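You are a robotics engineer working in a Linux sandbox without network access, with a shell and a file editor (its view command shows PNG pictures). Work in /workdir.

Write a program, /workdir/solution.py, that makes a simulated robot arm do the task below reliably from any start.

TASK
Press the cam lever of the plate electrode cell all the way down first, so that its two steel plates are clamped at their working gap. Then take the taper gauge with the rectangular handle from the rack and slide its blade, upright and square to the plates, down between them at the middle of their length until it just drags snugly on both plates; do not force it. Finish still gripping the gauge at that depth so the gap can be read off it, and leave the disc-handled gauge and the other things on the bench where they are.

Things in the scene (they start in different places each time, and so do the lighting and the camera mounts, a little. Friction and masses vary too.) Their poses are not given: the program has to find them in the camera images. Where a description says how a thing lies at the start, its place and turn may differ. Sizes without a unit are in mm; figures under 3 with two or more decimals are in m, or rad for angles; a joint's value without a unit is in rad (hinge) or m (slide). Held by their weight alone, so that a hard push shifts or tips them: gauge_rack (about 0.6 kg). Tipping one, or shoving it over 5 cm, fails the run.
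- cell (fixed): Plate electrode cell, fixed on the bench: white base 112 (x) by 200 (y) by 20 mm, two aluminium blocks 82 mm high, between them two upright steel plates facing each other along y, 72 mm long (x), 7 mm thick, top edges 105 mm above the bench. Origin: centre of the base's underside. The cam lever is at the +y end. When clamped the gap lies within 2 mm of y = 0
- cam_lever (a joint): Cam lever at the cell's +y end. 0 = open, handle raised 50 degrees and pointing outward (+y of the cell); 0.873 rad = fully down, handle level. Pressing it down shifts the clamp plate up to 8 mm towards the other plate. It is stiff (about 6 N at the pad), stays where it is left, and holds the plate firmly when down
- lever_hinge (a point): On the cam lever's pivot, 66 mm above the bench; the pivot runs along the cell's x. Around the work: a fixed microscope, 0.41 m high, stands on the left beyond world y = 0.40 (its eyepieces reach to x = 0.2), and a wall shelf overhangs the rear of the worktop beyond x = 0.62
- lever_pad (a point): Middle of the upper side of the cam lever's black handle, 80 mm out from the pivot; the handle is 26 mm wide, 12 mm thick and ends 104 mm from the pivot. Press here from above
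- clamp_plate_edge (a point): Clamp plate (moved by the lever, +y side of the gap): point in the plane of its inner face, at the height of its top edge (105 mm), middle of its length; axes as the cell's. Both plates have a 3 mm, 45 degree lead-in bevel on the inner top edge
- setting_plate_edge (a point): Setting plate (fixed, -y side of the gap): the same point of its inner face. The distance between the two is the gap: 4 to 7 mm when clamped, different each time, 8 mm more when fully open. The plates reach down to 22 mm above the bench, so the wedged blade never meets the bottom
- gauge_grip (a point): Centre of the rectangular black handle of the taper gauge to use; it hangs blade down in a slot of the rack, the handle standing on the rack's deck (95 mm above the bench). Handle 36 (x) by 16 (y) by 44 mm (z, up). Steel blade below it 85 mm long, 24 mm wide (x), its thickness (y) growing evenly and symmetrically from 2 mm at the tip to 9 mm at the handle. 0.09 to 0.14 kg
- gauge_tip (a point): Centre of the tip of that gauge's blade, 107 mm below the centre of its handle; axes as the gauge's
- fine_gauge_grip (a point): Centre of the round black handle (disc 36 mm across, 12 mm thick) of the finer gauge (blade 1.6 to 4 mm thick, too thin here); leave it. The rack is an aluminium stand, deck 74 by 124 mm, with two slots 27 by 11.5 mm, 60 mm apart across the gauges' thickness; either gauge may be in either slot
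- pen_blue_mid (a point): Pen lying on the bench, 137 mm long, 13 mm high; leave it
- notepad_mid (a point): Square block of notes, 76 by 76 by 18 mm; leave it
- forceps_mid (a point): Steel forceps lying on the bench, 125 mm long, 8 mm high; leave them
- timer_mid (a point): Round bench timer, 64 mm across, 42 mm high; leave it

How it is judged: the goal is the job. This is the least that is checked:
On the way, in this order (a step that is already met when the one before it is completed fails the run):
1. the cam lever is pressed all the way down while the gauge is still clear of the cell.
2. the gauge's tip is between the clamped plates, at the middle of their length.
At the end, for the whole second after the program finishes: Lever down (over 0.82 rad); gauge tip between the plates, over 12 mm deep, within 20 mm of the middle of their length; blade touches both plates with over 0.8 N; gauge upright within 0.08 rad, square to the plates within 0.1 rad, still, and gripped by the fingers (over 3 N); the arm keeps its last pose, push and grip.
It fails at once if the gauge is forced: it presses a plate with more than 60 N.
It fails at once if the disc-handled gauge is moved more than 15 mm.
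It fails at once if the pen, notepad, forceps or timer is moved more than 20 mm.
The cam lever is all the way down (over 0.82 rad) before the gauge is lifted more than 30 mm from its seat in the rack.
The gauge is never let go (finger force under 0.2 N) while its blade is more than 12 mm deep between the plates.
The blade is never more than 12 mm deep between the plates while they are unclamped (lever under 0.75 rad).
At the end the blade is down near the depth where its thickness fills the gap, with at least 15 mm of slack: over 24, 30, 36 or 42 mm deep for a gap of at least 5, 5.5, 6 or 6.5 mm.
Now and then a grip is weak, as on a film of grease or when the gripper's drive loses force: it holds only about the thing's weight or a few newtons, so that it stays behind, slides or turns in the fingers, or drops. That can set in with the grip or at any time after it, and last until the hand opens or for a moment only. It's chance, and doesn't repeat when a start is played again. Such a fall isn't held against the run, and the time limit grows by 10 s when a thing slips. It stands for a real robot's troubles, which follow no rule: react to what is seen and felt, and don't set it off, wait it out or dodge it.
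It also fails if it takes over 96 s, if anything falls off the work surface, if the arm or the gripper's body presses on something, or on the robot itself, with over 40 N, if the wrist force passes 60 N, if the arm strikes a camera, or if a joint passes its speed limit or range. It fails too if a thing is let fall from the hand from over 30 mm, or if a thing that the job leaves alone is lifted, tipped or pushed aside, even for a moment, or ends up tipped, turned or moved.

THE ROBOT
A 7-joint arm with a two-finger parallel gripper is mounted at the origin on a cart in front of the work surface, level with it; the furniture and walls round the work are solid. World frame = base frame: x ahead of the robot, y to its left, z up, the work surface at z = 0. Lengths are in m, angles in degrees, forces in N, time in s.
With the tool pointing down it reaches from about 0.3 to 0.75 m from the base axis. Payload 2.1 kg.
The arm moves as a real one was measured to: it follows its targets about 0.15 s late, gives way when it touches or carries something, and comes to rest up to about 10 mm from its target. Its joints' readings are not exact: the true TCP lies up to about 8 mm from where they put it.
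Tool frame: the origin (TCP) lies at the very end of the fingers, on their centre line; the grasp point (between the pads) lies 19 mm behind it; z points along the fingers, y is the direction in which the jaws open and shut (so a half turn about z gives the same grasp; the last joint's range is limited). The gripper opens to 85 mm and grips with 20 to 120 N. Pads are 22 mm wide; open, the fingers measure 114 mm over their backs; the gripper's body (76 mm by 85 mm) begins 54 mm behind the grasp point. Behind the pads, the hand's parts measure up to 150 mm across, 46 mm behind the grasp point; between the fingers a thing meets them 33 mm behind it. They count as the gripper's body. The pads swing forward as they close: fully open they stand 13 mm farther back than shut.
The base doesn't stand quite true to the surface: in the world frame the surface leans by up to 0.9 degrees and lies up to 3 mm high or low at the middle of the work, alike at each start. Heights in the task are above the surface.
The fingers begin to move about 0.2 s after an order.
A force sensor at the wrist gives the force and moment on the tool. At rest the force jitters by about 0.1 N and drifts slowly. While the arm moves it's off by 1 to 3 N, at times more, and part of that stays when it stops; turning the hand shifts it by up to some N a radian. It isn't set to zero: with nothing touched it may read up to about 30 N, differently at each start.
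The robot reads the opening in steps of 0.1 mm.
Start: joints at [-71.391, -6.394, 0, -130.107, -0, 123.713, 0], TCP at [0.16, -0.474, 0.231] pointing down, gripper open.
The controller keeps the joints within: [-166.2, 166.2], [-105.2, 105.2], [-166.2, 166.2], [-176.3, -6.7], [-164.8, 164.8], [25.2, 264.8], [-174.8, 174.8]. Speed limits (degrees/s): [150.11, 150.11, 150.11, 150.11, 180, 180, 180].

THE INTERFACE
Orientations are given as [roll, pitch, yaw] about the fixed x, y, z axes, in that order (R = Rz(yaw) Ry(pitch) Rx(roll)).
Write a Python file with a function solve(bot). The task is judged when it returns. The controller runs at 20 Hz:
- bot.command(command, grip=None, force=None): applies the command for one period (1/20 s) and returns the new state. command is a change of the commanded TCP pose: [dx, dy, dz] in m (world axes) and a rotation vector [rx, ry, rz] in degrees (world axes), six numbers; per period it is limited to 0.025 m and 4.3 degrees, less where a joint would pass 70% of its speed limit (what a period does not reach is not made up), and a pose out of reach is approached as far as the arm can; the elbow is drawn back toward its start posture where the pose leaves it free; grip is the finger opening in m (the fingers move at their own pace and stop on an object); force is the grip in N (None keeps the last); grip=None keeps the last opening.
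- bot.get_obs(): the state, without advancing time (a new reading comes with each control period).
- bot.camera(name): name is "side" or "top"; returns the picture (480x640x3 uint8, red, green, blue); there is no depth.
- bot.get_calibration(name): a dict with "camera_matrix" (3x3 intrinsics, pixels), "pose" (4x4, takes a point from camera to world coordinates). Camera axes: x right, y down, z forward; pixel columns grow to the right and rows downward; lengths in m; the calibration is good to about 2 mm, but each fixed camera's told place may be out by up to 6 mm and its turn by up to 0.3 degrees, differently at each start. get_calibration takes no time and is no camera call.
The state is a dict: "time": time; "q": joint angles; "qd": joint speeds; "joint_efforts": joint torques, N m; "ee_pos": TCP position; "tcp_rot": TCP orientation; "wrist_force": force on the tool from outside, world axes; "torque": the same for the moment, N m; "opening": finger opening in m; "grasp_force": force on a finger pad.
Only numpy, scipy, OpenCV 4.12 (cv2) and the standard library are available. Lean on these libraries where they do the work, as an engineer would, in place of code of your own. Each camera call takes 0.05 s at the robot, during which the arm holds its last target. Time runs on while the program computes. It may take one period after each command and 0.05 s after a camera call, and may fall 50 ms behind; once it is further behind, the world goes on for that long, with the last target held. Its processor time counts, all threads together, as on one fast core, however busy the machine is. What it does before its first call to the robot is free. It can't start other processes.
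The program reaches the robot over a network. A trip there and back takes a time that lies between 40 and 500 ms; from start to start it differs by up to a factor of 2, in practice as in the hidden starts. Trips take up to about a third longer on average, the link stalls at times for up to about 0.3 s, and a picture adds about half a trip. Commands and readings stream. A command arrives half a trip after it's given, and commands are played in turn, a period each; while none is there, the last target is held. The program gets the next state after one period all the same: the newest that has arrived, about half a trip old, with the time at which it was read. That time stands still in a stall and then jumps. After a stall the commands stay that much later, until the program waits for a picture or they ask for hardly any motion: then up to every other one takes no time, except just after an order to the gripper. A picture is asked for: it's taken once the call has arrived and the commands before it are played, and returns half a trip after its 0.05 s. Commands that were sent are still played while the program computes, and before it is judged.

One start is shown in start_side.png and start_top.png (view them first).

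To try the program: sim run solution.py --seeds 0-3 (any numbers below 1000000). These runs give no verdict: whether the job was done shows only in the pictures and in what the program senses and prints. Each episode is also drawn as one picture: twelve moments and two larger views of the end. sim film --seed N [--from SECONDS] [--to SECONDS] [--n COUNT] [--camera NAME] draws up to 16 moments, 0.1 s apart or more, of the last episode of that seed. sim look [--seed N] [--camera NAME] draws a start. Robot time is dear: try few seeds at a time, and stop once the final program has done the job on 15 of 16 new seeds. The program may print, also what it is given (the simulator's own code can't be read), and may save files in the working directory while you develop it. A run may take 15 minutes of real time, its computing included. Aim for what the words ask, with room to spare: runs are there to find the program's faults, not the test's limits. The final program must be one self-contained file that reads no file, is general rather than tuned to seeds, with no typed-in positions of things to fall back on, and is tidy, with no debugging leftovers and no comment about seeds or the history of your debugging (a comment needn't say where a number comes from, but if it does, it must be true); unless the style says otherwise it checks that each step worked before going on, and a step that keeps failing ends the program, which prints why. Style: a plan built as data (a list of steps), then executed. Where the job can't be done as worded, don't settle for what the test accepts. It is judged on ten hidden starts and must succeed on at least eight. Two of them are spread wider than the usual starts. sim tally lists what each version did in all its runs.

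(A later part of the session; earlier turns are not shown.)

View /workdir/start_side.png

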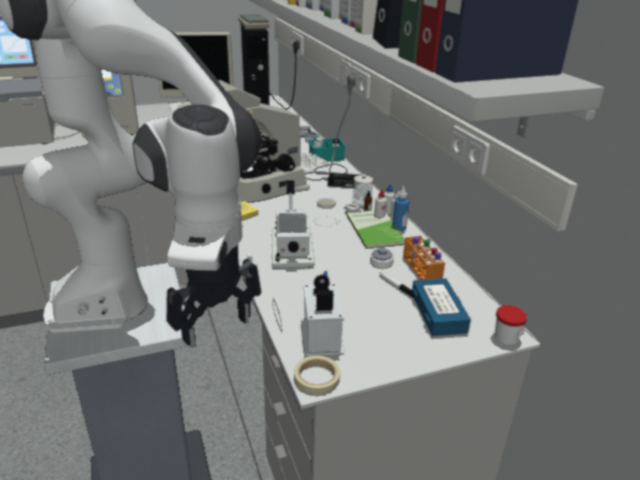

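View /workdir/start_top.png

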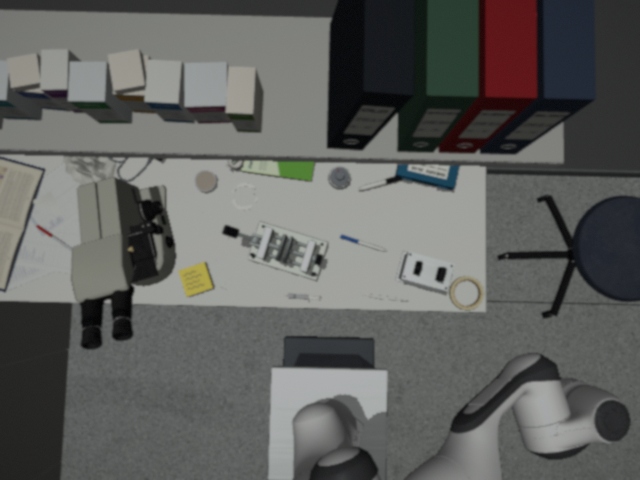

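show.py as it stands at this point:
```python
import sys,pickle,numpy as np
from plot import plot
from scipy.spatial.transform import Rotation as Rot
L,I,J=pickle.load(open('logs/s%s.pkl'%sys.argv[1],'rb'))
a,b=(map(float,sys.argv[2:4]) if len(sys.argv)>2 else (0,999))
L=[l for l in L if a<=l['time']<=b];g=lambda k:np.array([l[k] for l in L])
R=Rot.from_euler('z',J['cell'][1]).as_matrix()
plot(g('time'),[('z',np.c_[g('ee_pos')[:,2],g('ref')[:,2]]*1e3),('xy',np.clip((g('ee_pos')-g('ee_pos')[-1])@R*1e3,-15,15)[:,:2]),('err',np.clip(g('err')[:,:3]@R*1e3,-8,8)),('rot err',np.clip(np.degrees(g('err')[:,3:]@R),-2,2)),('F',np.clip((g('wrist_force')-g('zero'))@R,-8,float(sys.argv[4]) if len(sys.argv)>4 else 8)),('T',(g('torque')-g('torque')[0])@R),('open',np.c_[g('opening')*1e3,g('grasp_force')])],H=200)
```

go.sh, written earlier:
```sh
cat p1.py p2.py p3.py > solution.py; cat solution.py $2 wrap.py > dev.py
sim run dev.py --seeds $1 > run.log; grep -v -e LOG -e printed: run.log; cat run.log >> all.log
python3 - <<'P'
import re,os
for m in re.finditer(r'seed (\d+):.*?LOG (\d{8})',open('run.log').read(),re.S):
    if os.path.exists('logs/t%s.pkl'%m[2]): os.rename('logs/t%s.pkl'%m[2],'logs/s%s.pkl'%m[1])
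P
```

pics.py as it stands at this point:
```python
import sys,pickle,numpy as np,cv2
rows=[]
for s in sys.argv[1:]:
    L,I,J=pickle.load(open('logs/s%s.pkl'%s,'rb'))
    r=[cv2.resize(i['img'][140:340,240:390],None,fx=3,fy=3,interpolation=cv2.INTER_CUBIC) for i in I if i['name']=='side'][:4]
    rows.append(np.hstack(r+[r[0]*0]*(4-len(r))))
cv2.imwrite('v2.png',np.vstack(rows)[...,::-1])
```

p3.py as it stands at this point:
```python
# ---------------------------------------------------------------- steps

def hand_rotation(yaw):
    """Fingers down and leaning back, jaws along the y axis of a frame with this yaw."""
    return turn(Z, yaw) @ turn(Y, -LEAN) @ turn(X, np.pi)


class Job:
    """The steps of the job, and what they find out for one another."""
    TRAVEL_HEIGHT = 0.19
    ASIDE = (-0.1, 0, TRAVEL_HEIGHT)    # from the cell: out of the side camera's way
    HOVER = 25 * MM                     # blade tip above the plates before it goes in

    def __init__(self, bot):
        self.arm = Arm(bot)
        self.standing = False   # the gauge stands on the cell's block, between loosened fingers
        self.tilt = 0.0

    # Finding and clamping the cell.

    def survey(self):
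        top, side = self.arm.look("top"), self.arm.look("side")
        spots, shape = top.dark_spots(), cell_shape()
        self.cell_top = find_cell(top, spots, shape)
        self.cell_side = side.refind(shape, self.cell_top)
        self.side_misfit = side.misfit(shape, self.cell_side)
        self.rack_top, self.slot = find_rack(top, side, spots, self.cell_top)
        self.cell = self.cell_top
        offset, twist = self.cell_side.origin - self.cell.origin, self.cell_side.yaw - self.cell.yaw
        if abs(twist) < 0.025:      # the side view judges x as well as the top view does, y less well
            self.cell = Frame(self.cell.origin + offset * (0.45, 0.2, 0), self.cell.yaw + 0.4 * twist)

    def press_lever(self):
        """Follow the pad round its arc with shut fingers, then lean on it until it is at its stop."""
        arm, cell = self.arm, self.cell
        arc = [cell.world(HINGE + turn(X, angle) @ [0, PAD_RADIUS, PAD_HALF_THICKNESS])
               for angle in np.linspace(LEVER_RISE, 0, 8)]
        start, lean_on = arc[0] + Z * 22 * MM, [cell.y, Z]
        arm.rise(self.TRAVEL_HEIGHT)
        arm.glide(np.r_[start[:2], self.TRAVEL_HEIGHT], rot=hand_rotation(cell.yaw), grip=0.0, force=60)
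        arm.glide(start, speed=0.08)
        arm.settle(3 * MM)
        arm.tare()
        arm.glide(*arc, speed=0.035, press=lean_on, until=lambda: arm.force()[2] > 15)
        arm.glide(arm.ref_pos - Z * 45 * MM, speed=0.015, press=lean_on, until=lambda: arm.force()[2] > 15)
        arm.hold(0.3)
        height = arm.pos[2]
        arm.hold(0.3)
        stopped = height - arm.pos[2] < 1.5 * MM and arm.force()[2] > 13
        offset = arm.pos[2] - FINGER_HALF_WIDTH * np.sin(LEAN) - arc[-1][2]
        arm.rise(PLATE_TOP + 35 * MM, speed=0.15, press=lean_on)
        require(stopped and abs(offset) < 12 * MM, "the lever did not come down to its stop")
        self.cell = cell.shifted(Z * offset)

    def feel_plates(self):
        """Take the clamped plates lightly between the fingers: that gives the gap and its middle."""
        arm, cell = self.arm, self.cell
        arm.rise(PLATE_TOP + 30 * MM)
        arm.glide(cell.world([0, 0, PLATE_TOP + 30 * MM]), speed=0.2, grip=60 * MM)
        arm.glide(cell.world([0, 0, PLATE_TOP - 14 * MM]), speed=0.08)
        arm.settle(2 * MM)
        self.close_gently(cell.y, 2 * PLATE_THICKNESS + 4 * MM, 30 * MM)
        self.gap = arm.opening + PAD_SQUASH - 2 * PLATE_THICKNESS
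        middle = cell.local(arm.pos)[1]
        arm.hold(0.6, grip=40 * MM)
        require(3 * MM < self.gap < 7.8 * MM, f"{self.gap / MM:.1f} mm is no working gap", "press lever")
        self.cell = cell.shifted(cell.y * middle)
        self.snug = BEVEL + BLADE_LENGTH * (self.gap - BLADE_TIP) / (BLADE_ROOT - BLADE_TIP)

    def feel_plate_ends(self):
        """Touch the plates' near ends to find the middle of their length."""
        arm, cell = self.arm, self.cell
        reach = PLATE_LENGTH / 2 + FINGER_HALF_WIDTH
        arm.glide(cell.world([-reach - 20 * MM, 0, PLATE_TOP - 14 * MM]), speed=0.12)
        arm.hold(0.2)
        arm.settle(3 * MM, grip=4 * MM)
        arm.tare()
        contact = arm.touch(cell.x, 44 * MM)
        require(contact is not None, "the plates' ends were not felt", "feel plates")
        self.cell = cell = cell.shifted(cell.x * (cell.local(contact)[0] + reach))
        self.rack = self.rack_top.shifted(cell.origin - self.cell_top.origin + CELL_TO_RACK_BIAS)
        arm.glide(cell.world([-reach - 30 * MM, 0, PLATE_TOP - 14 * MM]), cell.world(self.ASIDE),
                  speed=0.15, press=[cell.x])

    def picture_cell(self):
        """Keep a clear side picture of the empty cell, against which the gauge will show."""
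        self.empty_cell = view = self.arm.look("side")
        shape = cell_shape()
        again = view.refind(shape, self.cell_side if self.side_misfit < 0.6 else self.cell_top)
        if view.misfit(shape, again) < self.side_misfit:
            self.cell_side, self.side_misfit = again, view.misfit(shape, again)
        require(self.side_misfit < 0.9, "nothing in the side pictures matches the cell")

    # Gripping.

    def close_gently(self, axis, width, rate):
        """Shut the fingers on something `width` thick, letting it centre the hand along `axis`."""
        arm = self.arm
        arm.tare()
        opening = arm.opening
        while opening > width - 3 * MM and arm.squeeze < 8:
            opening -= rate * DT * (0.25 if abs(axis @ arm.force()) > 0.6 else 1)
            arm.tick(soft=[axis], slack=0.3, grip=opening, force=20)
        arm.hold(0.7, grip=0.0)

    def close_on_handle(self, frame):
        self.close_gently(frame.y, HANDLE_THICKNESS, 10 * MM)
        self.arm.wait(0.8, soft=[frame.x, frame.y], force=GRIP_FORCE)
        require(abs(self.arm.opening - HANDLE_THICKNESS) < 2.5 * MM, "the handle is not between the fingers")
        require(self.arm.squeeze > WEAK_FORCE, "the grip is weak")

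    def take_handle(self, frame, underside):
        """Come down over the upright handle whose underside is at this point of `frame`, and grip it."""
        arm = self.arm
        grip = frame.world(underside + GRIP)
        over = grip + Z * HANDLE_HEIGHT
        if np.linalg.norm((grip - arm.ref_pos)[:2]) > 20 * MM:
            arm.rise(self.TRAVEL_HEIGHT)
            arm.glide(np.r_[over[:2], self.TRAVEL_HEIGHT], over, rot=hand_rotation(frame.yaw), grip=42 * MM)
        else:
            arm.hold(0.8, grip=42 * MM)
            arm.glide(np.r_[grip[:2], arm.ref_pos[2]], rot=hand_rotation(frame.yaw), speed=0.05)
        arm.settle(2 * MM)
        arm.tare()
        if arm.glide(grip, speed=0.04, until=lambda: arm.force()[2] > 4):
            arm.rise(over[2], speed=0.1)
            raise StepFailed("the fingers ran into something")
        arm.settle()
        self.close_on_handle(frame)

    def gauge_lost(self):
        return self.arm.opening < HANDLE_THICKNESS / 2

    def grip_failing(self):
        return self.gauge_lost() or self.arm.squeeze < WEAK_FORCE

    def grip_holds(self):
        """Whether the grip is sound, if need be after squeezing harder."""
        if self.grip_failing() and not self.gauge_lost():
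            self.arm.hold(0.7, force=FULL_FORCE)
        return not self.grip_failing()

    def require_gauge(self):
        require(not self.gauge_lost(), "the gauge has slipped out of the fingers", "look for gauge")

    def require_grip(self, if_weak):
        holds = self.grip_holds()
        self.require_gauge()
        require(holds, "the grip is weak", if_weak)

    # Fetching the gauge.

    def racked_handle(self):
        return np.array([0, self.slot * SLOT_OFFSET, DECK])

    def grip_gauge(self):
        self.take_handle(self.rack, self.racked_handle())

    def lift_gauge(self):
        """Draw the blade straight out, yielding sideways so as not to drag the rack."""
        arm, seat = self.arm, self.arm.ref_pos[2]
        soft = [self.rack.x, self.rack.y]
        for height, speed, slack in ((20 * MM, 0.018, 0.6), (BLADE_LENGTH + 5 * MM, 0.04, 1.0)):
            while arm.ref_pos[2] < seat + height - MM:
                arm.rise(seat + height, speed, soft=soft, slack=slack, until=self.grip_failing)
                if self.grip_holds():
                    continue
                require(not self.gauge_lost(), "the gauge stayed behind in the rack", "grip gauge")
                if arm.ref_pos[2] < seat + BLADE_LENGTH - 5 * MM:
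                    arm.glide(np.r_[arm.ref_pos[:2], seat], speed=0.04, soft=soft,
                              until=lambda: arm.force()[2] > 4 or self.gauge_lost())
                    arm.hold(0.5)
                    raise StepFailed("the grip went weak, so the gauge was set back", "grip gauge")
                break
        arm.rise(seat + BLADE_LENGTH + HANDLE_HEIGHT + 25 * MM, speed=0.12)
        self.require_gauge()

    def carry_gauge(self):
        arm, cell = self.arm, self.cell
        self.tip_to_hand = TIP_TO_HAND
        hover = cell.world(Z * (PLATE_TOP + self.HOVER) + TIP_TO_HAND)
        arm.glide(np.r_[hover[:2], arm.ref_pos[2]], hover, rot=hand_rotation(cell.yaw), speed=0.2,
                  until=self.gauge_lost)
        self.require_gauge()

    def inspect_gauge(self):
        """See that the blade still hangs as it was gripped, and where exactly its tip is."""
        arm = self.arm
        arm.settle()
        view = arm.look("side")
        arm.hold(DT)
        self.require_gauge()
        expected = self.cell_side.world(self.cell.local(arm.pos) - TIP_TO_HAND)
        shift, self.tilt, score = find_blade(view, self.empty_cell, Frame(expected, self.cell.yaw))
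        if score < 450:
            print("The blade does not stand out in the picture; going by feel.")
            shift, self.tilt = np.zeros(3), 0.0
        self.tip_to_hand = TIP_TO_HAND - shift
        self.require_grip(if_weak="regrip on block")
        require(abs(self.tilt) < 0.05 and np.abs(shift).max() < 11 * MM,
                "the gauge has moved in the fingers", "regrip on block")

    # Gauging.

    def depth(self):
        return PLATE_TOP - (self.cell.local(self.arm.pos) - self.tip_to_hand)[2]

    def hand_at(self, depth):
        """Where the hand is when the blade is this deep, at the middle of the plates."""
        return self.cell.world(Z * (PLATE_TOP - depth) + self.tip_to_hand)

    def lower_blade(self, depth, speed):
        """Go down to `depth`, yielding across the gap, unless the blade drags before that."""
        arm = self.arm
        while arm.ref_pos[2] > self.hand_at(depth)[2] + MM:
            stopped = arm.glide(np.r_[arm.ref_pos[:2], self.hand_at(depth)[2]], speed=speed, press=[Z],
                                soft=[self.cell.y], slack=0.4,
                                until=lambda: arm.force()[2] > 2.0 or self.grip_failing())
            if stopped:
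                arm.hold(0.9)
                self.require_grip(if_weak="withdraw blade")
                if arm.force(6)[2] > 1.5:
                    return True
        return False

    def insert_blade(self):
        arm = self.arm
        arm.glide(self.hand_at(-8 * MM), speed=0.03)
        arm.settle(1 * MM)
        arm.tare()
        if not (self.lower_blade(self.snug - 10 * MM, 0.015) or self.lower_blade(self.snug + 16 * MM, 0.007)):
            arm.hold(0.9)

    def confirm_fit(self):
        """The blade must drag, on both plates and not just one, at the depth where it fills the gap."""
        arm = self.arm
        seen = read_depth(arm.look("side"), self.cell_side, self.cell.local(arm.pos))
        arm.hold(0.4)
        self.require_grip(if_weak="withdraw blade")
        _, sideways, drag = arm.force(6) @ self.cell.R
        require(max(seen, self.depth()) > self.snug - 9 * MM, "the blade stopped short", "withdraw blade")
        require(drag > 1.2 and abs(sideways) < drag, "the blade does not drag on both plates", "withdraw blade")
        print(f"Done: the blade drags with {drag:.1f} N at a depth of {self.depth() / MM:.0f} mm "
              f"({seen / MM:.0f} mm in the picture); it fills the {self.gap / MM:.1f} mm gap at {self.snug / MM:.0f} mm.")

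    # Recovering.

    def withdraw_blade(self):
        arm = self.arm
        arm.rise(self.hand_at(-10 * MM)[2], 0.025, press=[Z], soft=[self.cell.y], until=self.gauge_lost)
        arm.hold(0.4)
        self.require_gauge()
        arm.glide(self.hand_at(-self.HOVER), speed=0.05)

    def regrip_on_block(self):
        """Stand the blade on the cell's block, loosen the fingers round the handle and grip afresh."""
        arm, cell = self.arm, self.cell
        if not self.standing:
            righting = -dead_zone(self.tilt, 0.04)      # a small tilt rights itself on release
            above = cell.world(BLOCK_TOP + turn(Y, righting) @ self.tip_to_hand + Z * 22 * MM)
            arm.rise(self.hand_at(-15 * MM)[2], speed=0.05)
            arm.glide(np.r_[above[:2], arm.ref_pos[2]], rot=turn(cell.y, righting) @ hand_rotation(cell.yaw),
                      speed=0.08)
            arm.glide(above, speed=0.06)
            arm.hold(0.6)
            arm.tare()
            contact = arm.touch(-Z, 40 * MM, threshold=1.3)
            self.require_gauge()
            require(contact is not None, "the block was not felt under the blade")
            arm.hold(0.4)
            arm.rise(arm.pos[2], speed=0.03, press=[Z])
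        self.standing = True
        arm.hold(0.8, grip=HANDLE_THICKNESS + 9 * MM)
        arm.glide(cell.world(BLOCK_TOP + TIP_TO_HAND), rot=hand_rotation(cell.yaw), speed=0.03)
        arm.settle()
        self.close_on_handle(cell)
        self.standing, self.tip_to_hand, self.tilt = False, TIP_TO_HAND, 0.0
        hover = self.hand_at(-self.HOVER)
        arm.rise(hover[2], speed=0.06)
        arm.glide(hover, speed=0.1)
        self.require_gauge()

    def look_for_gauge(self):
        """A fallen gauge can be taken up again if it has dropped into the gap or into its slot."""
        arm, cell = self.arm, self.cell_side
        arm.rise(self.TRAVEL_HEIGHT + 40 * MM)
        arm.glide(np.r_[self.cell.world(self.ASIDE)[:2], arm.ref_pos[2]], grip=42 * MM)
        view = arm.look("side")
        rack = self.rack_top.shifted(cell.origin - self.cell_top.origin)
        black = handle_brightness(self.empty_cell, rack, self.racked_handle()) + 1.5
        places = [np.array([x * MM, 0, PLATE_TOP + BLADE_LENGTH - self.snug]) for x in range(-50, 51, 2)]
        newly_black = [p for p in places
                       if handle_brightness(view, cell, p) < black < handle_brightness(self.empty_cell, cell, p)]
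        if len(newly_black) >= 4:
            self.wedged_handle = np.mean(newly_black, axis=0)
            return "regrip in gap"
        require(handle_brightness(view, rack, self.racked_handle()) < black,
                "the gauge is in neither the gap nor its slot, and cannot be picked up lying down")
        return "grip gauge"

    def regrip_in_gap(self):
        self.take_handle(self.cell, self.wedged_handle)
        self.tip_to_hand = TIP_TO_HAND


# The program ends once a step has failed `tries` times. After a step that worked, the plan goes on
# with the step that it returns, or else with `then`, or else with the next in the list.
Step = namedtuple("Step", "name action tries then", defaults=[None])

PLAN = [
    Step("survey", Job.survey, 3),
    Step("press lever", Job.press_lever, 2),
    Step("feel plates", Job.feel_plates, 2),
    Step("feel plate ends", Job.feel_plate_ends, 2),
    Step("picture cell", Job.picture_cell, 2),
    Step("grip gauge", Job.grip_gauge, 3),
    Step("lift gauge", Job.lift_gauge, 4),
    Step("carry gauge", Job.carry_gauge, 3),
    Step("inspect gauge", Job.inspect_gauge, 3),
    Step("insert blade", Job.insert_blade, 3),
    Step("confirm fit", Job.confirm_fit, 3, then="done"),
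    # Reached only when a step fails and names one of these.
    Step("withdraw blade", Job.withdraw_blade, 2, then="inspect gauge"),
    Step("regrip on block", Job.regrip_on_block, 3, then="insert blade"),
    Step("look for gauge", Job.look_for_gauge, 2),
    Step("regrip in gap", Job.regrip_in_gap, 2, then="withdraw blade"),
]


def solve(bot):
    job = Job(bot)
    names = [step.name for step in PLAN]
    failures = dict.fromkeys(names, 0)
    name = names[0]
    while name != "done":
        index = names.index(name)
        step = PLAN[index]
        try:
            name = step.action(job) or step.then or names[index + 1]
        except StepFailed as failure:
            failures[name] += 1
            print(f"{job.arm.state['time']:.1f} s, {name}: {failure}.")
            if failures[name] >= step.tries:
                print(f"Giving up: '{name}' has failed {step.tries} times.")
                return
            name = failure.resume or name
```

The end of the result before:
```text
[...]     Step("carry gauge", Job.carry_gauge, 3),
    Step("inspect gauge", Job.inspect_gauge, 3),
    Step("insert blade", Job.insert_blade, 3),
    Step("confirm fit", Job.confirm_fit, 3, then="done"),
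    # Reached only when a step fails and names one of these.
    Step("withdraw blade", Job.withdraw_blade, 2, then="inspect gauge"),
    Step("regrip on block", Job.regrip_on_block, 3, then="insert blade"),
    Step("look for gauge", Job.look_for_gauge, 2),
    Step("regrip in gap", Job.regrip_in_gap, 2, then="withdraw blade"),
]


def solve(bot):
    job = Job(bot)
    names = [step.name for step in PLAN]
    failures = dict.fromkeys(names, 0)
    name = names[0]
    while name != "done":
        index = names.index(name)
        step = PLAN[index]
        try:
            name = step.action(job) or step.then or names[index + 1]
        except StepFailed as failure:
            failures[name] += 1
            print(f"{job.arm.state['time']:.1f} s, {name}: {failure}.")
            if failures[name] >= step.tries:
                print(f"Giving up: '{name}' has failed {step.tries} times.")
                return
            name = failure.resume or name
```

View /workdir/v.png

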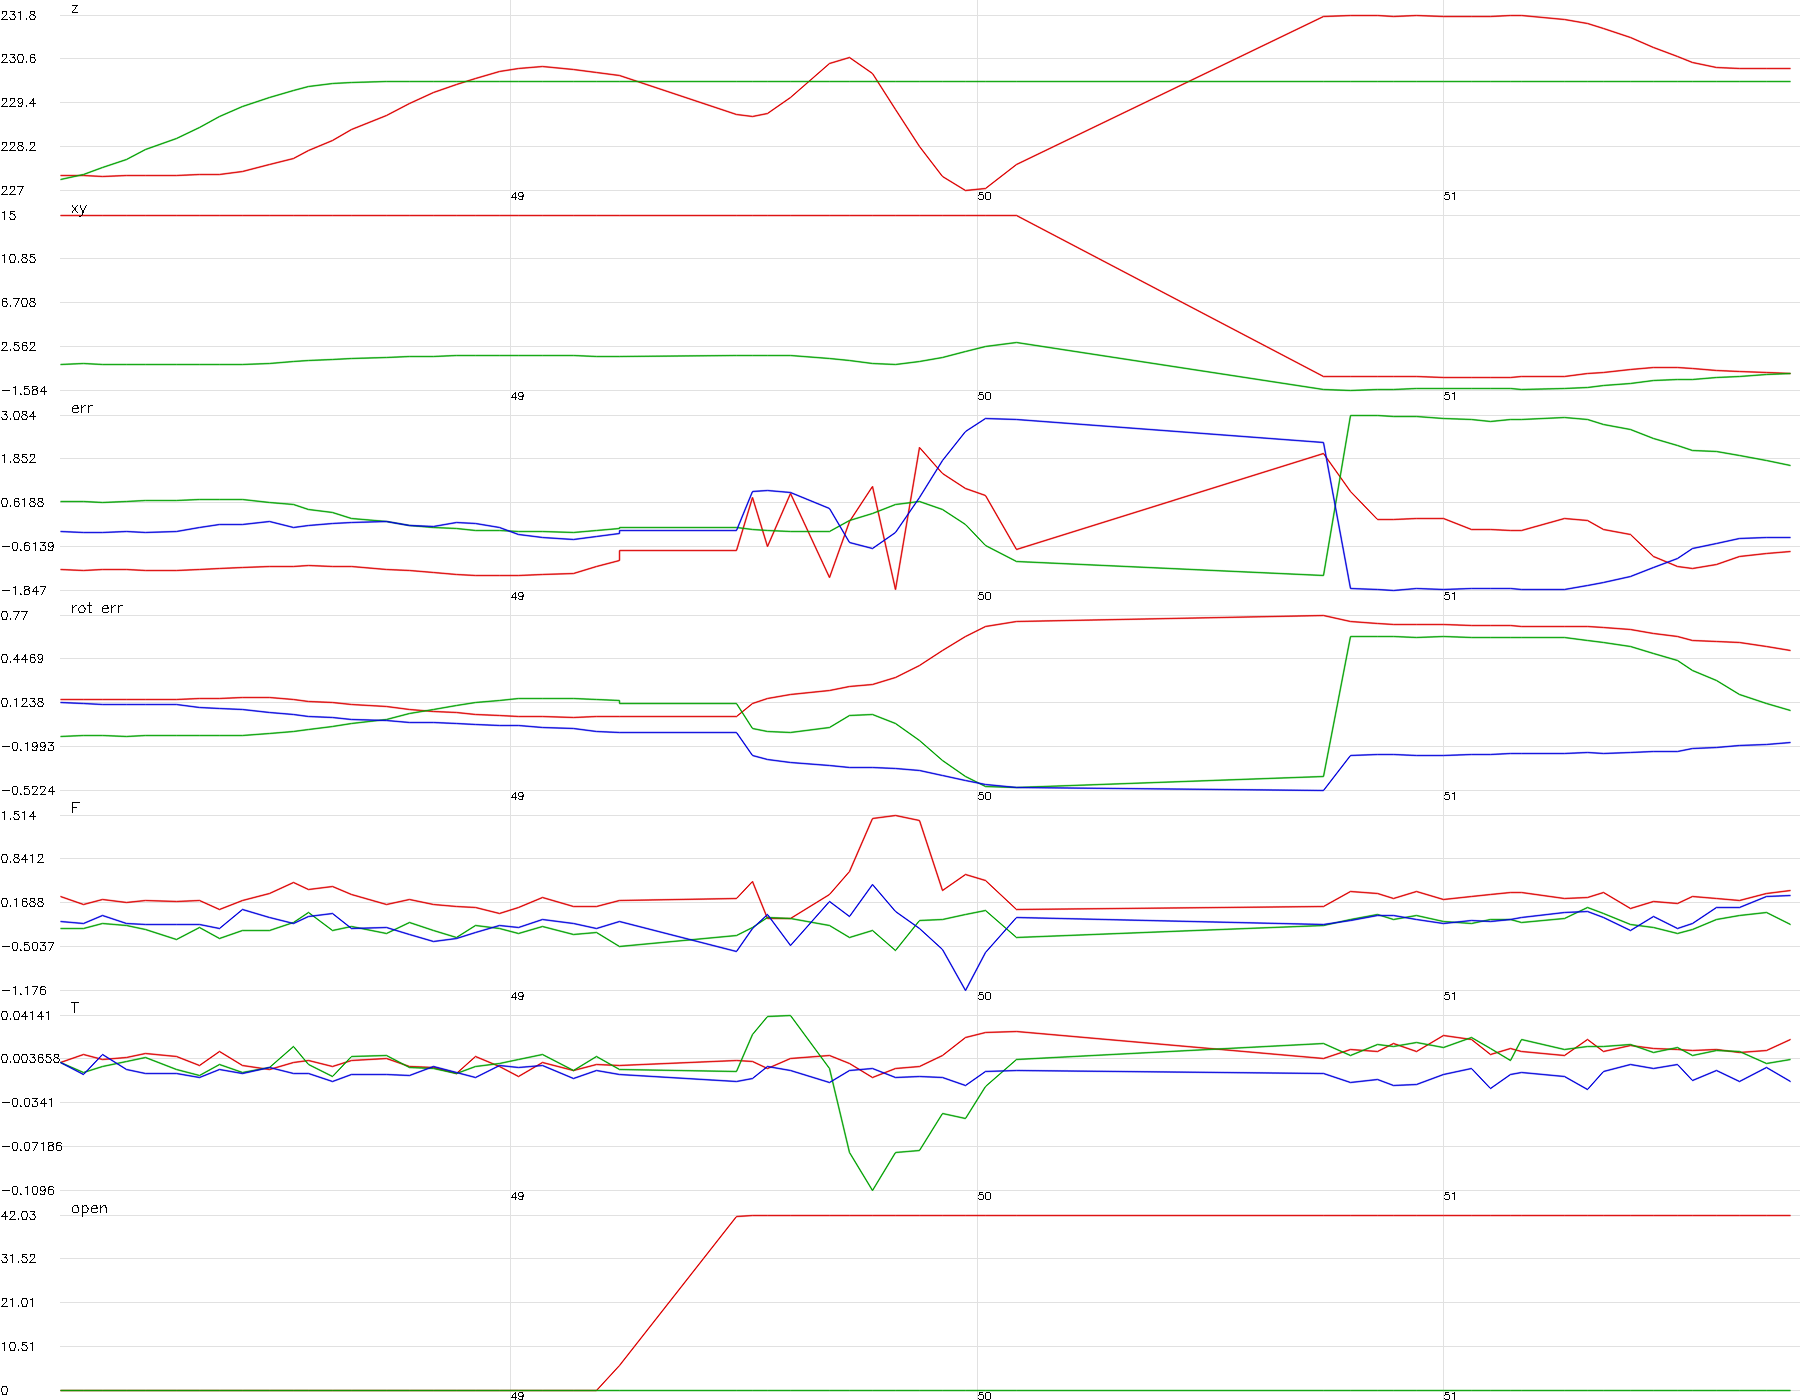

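```bash
cd /workdir; cat > t8.py <<'E'
exec(open('p1.py').read())
import sys,pickle
np.set_printoptions(precision=1,suppress=True,linewidth=200)
for s,k in(('24',3),('22',3)):
    L,I,J=pickle.load(open('logs/s%s.pkl'%s,'rb'));F={k:Frame(*v) for k,v in J.items() if isinstance(v,tuple)}
    V=[View(i['img'],i['cal']) for i in I if i['name']=='side'];c=F['cell_side']
    rack=F['rack_top'].shifted(c.origin-F['cell_top'].origin)
    print(J['snug'],'black',handle_brightness(V[1],rack,np.array([0,J['slot']*.03,DECK])),'empty slot',handle_brightness(V[k],rack,np.array([0,J['slot']*.03,DECK])))
    for dz in(0,.01,.02):
      print(np.array([handle_brightness(V[k],c,np.array([x*MM,0,.19-J['snug']+dz])) for x in range(-50,51,4)]))
    print(np.array([handle_brightness(V[1],c,np.array([x*MM,0,.19-J['snug']])) for x in range(-50,51,4)]))
E
python3 t8.py; python3 pics.py 24
```

View /workdir/v2.png

```text
0.03826285714285715 black 3.1247818 empty slot 13.80035
[ 9.3  9.3  9.2  9.3  9.6  9.8  9.9 10.1 10.1 10.2 10.3 10.3 10.4 10.5 10.5 10.6 10.6 10.7 10.8 11.2 11.8 12.5 13.3 13.8 14.  14. ]
[ 8.5  7.7  7.2  7.5  8.2  9.   9.7 10.  10.1 10.1 10.1 10.1 10.2 10.2 10.2 10.2 10.3 10.3 10.7 11.4 12.2 12.9 13.3 13.3 13.3 13.3]
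[ 8.7  7.9  7.4  7.6  8.3  9.   9.7 10.1 10.1 10.1 10.1 10.1 10.1 10.1 10.1 10.1 10.1 10.2 10.7 11.5 12.4 13.  13.2 13.3 13.3 13.3]
[ 9.3  9.3  9.2  9.3  9.5  9.7  9.9 10.  10.1 10.2 10.3 10.3 10.4 10.4 10.5 10.5 10.6 10.7 10.8 11.2 11.8 12.5 13.2 13.8 14.  14. ]
0.04795285714285715 black 7.411573 empty slot 13.375732
[13.1 13.5 13.7 13.7 13.7 13.4 12.5 10.8  9.1  7.7  7.1  7.   7.   7.   7.1  7.7  9.1 10.8 12.4 13.4 13.7 13.7 13.7 13.7 13.7 13.7]
[13.6 13.7 13.7 13.7 13.7 13.4 12.5 10.8  9.1  7.7  7.1  7.   7.   7.1  7.2  7.8  9.3 11.  12.5 13.4 13.7 13.7 13.7 13.7 13.7 13.7]
[13.6 13.6 13.7 13.7 13.6 13.5 12.8 11.7 10.5  9.6  9.3  9.2  9.2  9.2  9.3  9.9 11.  12.1 13.1 13.5 13.7 13.7 13.7 13.7 13.7 13.7]
[13.2 13.5 13.7 13.7 13.7 13.7 13.7 13.7 13.7 13.7 13.7 13.7 13.7 13.7 13.7 13.7 13.7 13.7 13.7 13.7 13.7 13.7 13.7 13.7 13.7 13.7]
```

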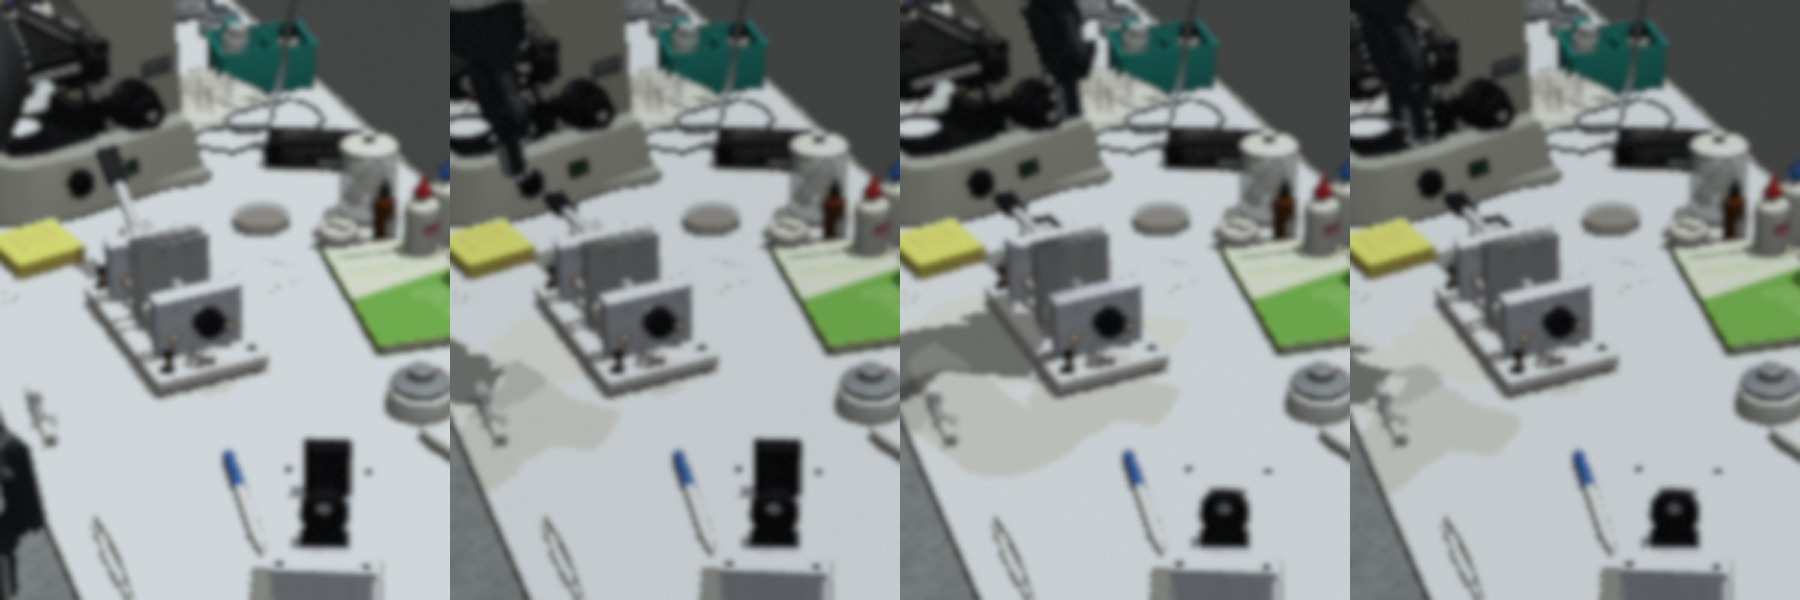

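```bash
cd /workdir; python3 - <<'E'
def sub(s,a,b):
    assert s.count(a)==1,a
    return s.replace(a,b)
s=open('p3.py').read()
s=sub(s,'''            arm.rise(self.TRAVEL_HEIGHT)
            arm.glide(np.r_[over[:2], self.TRAVEL_HEIGHT], over,''','''            height = max(self.TRAVEL_HEIGHT, over[2] + 10 * MM)
            arm.rise(height)
            arm.glide(np.r_[over[:2], height], over,''')
s=sub(s,"self.racked_handle()) + 1.5","self.racked_handle()) + 2.0")
s=sub(s,'''a depth of {self.depth() / MM:.0f} mm "
              f"({seen / MM:.0f} mm in the picture); it fills the {self.gap / MM:.1f} mm gap at {self.snug / MM:.0f} mm.")''','''a depth of {self.depth() / MM:.0f} mm "
              f"({seen / MM:.0f} mm in the picture); "
              f"it should fill the {self.gap / MM:.1f} mm gap at {self.snug / MM:.0f} mm.")''')
open('p3.py','w').write(s)
E
t(){ (cat inj_base.py; echo "FAULTS=$2") > inj.py; bash go.sh $1 inj.py | grep -v -e '> survey' -e '> press' -e '> feel'; }
t 22 "[('open','inspect gauge',8,1,6)]"; python3 show.py 22 48 100 25
```

View /workdir/v.png

```text
seed 22: ran (88.61 s, 0.4 s of it while the program computed)
  peaks (forces smoothed over 0.04 s; joint_speed as a share of its limit): {'wrist_N': 27.36, 'joint_speed': 0.28}
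    > picture cell 25.9
    > grip gauge 25.9
    > lift gauge 37.6
    > carry gauge 42.3
    > inspect gauge 44.9
    INJECT open
    48.0 s, inspect gauge: the gauge has slipped out of the fingers.
    > look for gauge 48.0
    > regrip in gap 50.2
    > withdraw blade 59.8
    > inspect gauge 63.6
    blade [ 8.9591  0.     -1.3658] -3.0129066466109657 1056.1614990234375
    64.7 s, inspect gauge: the gauge has moved in the fingers.
    > regrip on block 64.7
    > insert blade 77.7
    > confirm fit 86.0
    Done: the blade drags with 4.6 N at a depth of 51 mm (48 mm in the picture); it should fill the 5.7 mm gap at 48 mm.
seed 22 drawn, picture: /workdir/pics/film_36_22.png
1 run
```

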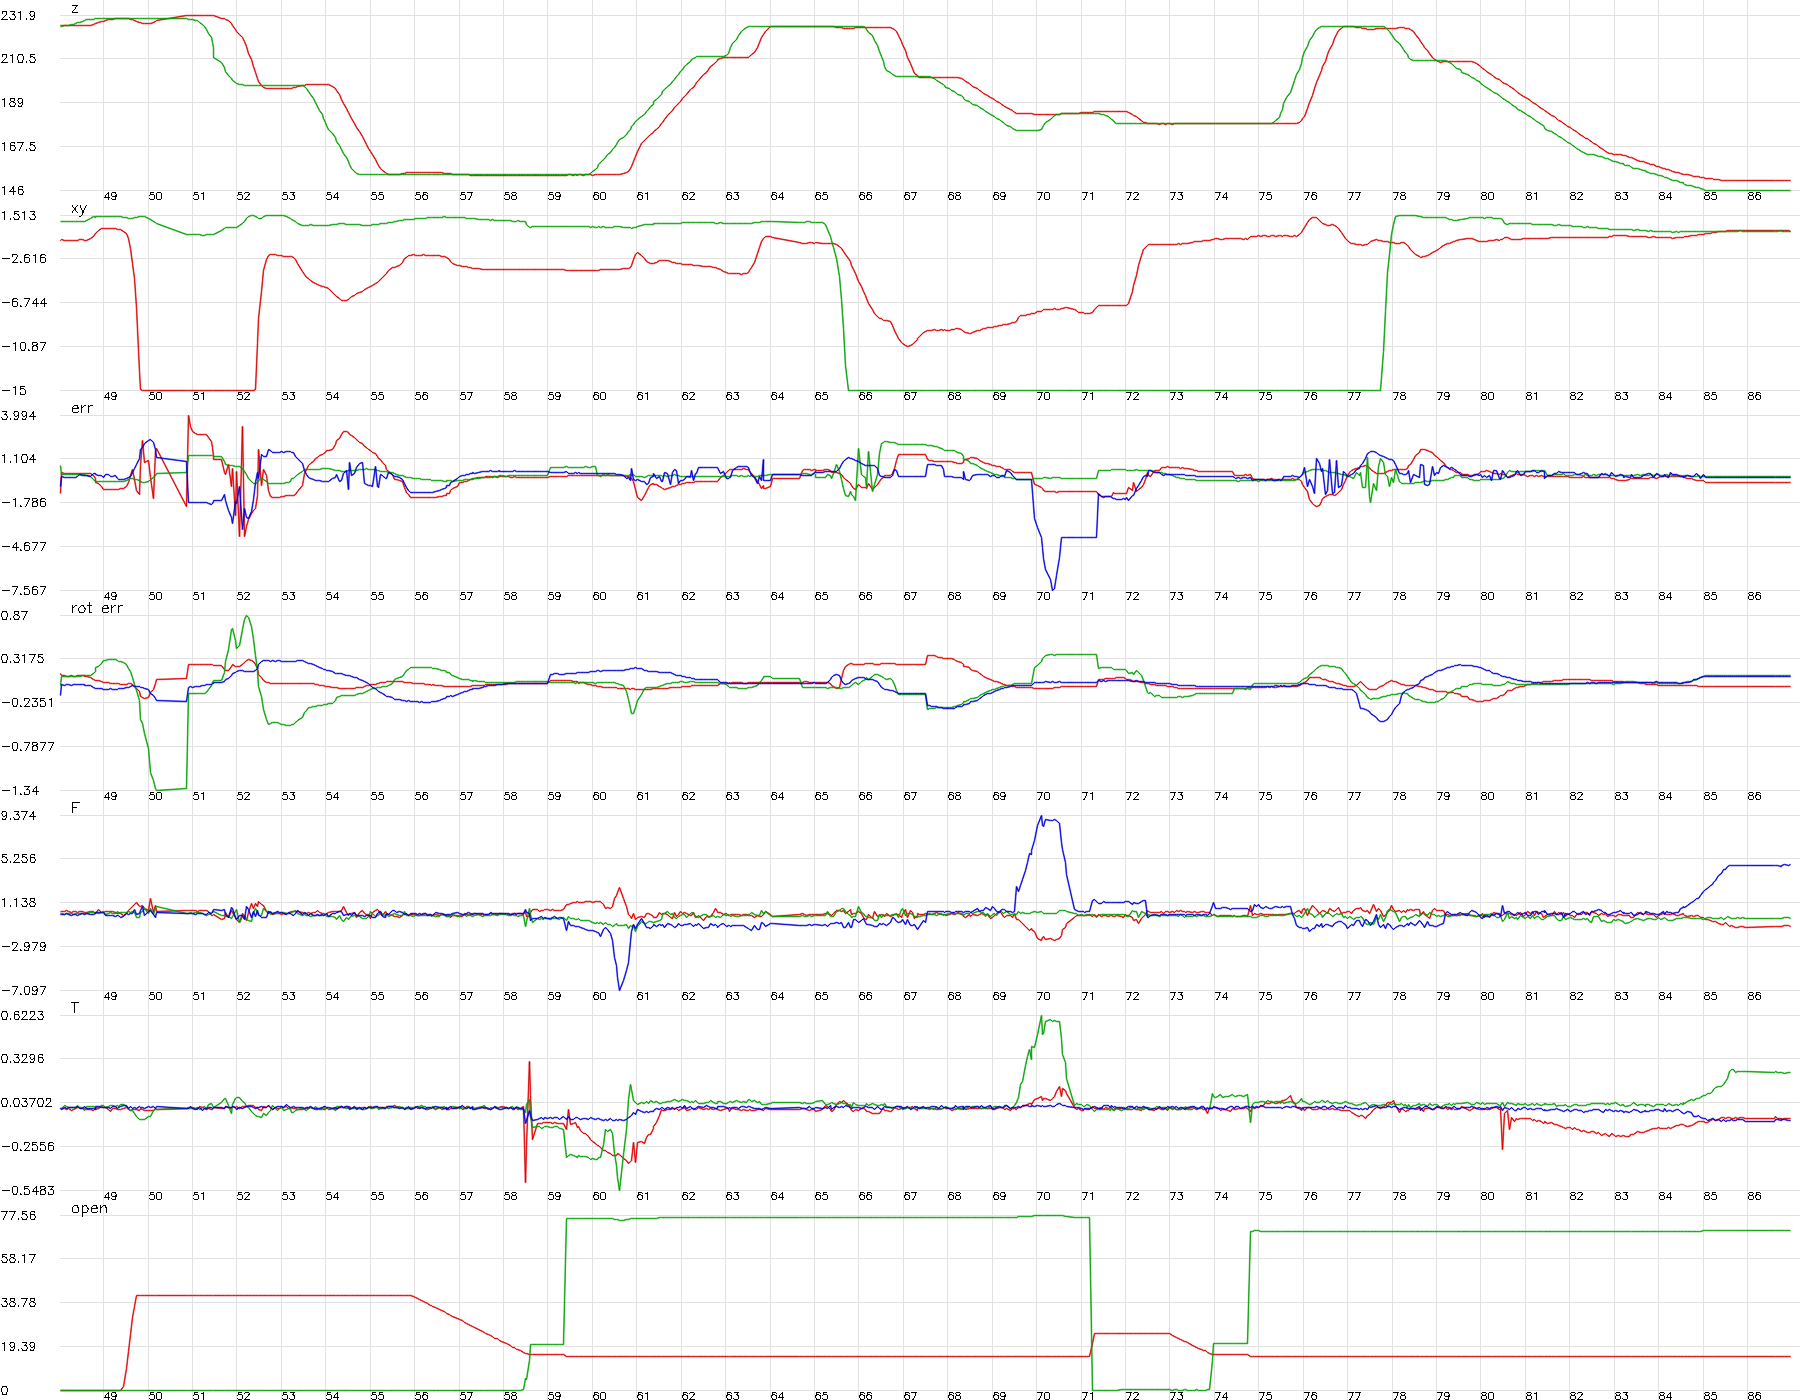

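```bash
cd /workdir; python3 -m pyflakes solution.py 2>&1 | head; awk 'length>120' solution.py; grep -n print solution.py; sim run solution.py --seeds 100-107 | tee final1.log | grep -v printed:
```

```text
703:            print("The blade does not stand out in the picture; going by feel.")
750:        print(f"Done: the blade drags with {drag:.1f} N at a depth of {self.depth() / MM:.0f} mm "
850:            print(f"{job.arm.state['time']:.1f} s, {name}: {failure}.")
852:                print(f"Giving up: '{name}' has failed {step.tries} times.")
seed 100: ran (57.16 s, 0.39 s of it while the program computed)
  peaks (forces smoothed over 0.04 s; joint_speed as a share of its limit): {'wrist_N': 22.68, 'joint_speed': 0.24}
    Done: the blade drags with 4.1 N at a depth of 52 mm (52 mm in the picture); it should fill the 6.1 mm gap at 53 mm.
seed 101: ran (56.17 s, 0.3 s of it while the program computed)
  peaks (forces smoothed over 0.04 s; joint_speed as a share of its limit): {'wrist_N': 29.13, 'joint_speed': 0.25}
    Done: the blade drags with 3.7 N at a depth of 32 mm (32 mm in the picture); it should fill the 4.2 mm gap at 30 mm.
seed 102: ran (56.74 s, 0.47 s of it while the program computed)
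  peaks (forces smoothed over 0.04 s; joint_speed as a share of its limit): {'wrist_N': 22.06, 'joint_speed': 0.36}
    Done: the blade drags with 3.6 N at a depth of 48 mm (47 mm in the picture); it should fill the 5.6 mm gap at 46 mm.
seed 103: ran (70.28 s, 0.55 s of it while the program computed)
  peaks (forces smoothed over 0.04 s; joint_speed as a share of its limit): {'wrist_N': 25.37, 'joint_speed': 0.29}
    46.5 s, inspect gauge: the gauge has moved in the fingers.
    Done: the blade drags with 4.2 N at a depth of 31 mm (28 mm in the picture); it should fill the 4.1 mm gap at 29 mm.
seed 104: ran (56.65 s, 0.45 s of it while the program computed)
  peaks (forces smoothed over 0.04 s; joint_speed as a share of its limit): {'wrist_N': 23.34, 'joint_speed': 0.36}
    Done: the blade drags with 4.3 N at a depth of 39 mm (37 mm in the picture); it should fill the 4.6 mm gap at 35 mm.
seed 105: ran (58.53 s, 0.43 s of it while the program computed)
  peaks (forces smoothed over 0.04 s; joint_speed as a share of its limit): {'wrist_N': 28.79, 'joint_speed': 0.3}
    Done: the blade drags with 4.1 N at a depth of 58 mm (57 mm in the picture); it should fill the 6.4 mm gap at 56 mm.
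seed 106: ran (59.17 s, 0.57 s of it while the program computed)
  peaks (forces smoothed over 0.04 s; joint_speed as a share of its limit): {'wrist_N': 24.86, 'joint_speed': 0.24}
    Done: the blade drags with 3.9 N at a depth of 61 mm (60 mm in the picture); it should fill the 6.6 mm gap at 59 mm.
seed 107: ran (71.8 s, 0.49 s of it while the program computed)
  peaks (forces smoothed over 0.04 s; joint_speed as a share of its limit): {'wrist_N': 25.05, 'joint_speed': 0.3}
    46.9 s, inspect gauge: the gauge has moved in the fingers.
    Done: the blade drags with 4.1 N at a depth of 64 mm (63 mm in the picture); it should fill the 6.8 mm gap at 61 mm.
seed 100 drawn, picture: /workdir/pics/film_44_100.png
seed 101 drawn, picture: /workdir/pics/film_44_101.png
seed 102 drawn, picture: /workdir/pics/film_44_102.png
seed 103 drawn, picture: /workdir/pics/film_44_103.png
seed 104 drawn, picture: /workdir/pics/film_44_104.png
seed 105 drawn, picture: /workdir/pics/film_44_105.png
seed 106 drawn, picture: /workdir/pics/film_44_106.png
seed 107 drawn, picture: /workdir/pics/film_44_107.png
8 run
```

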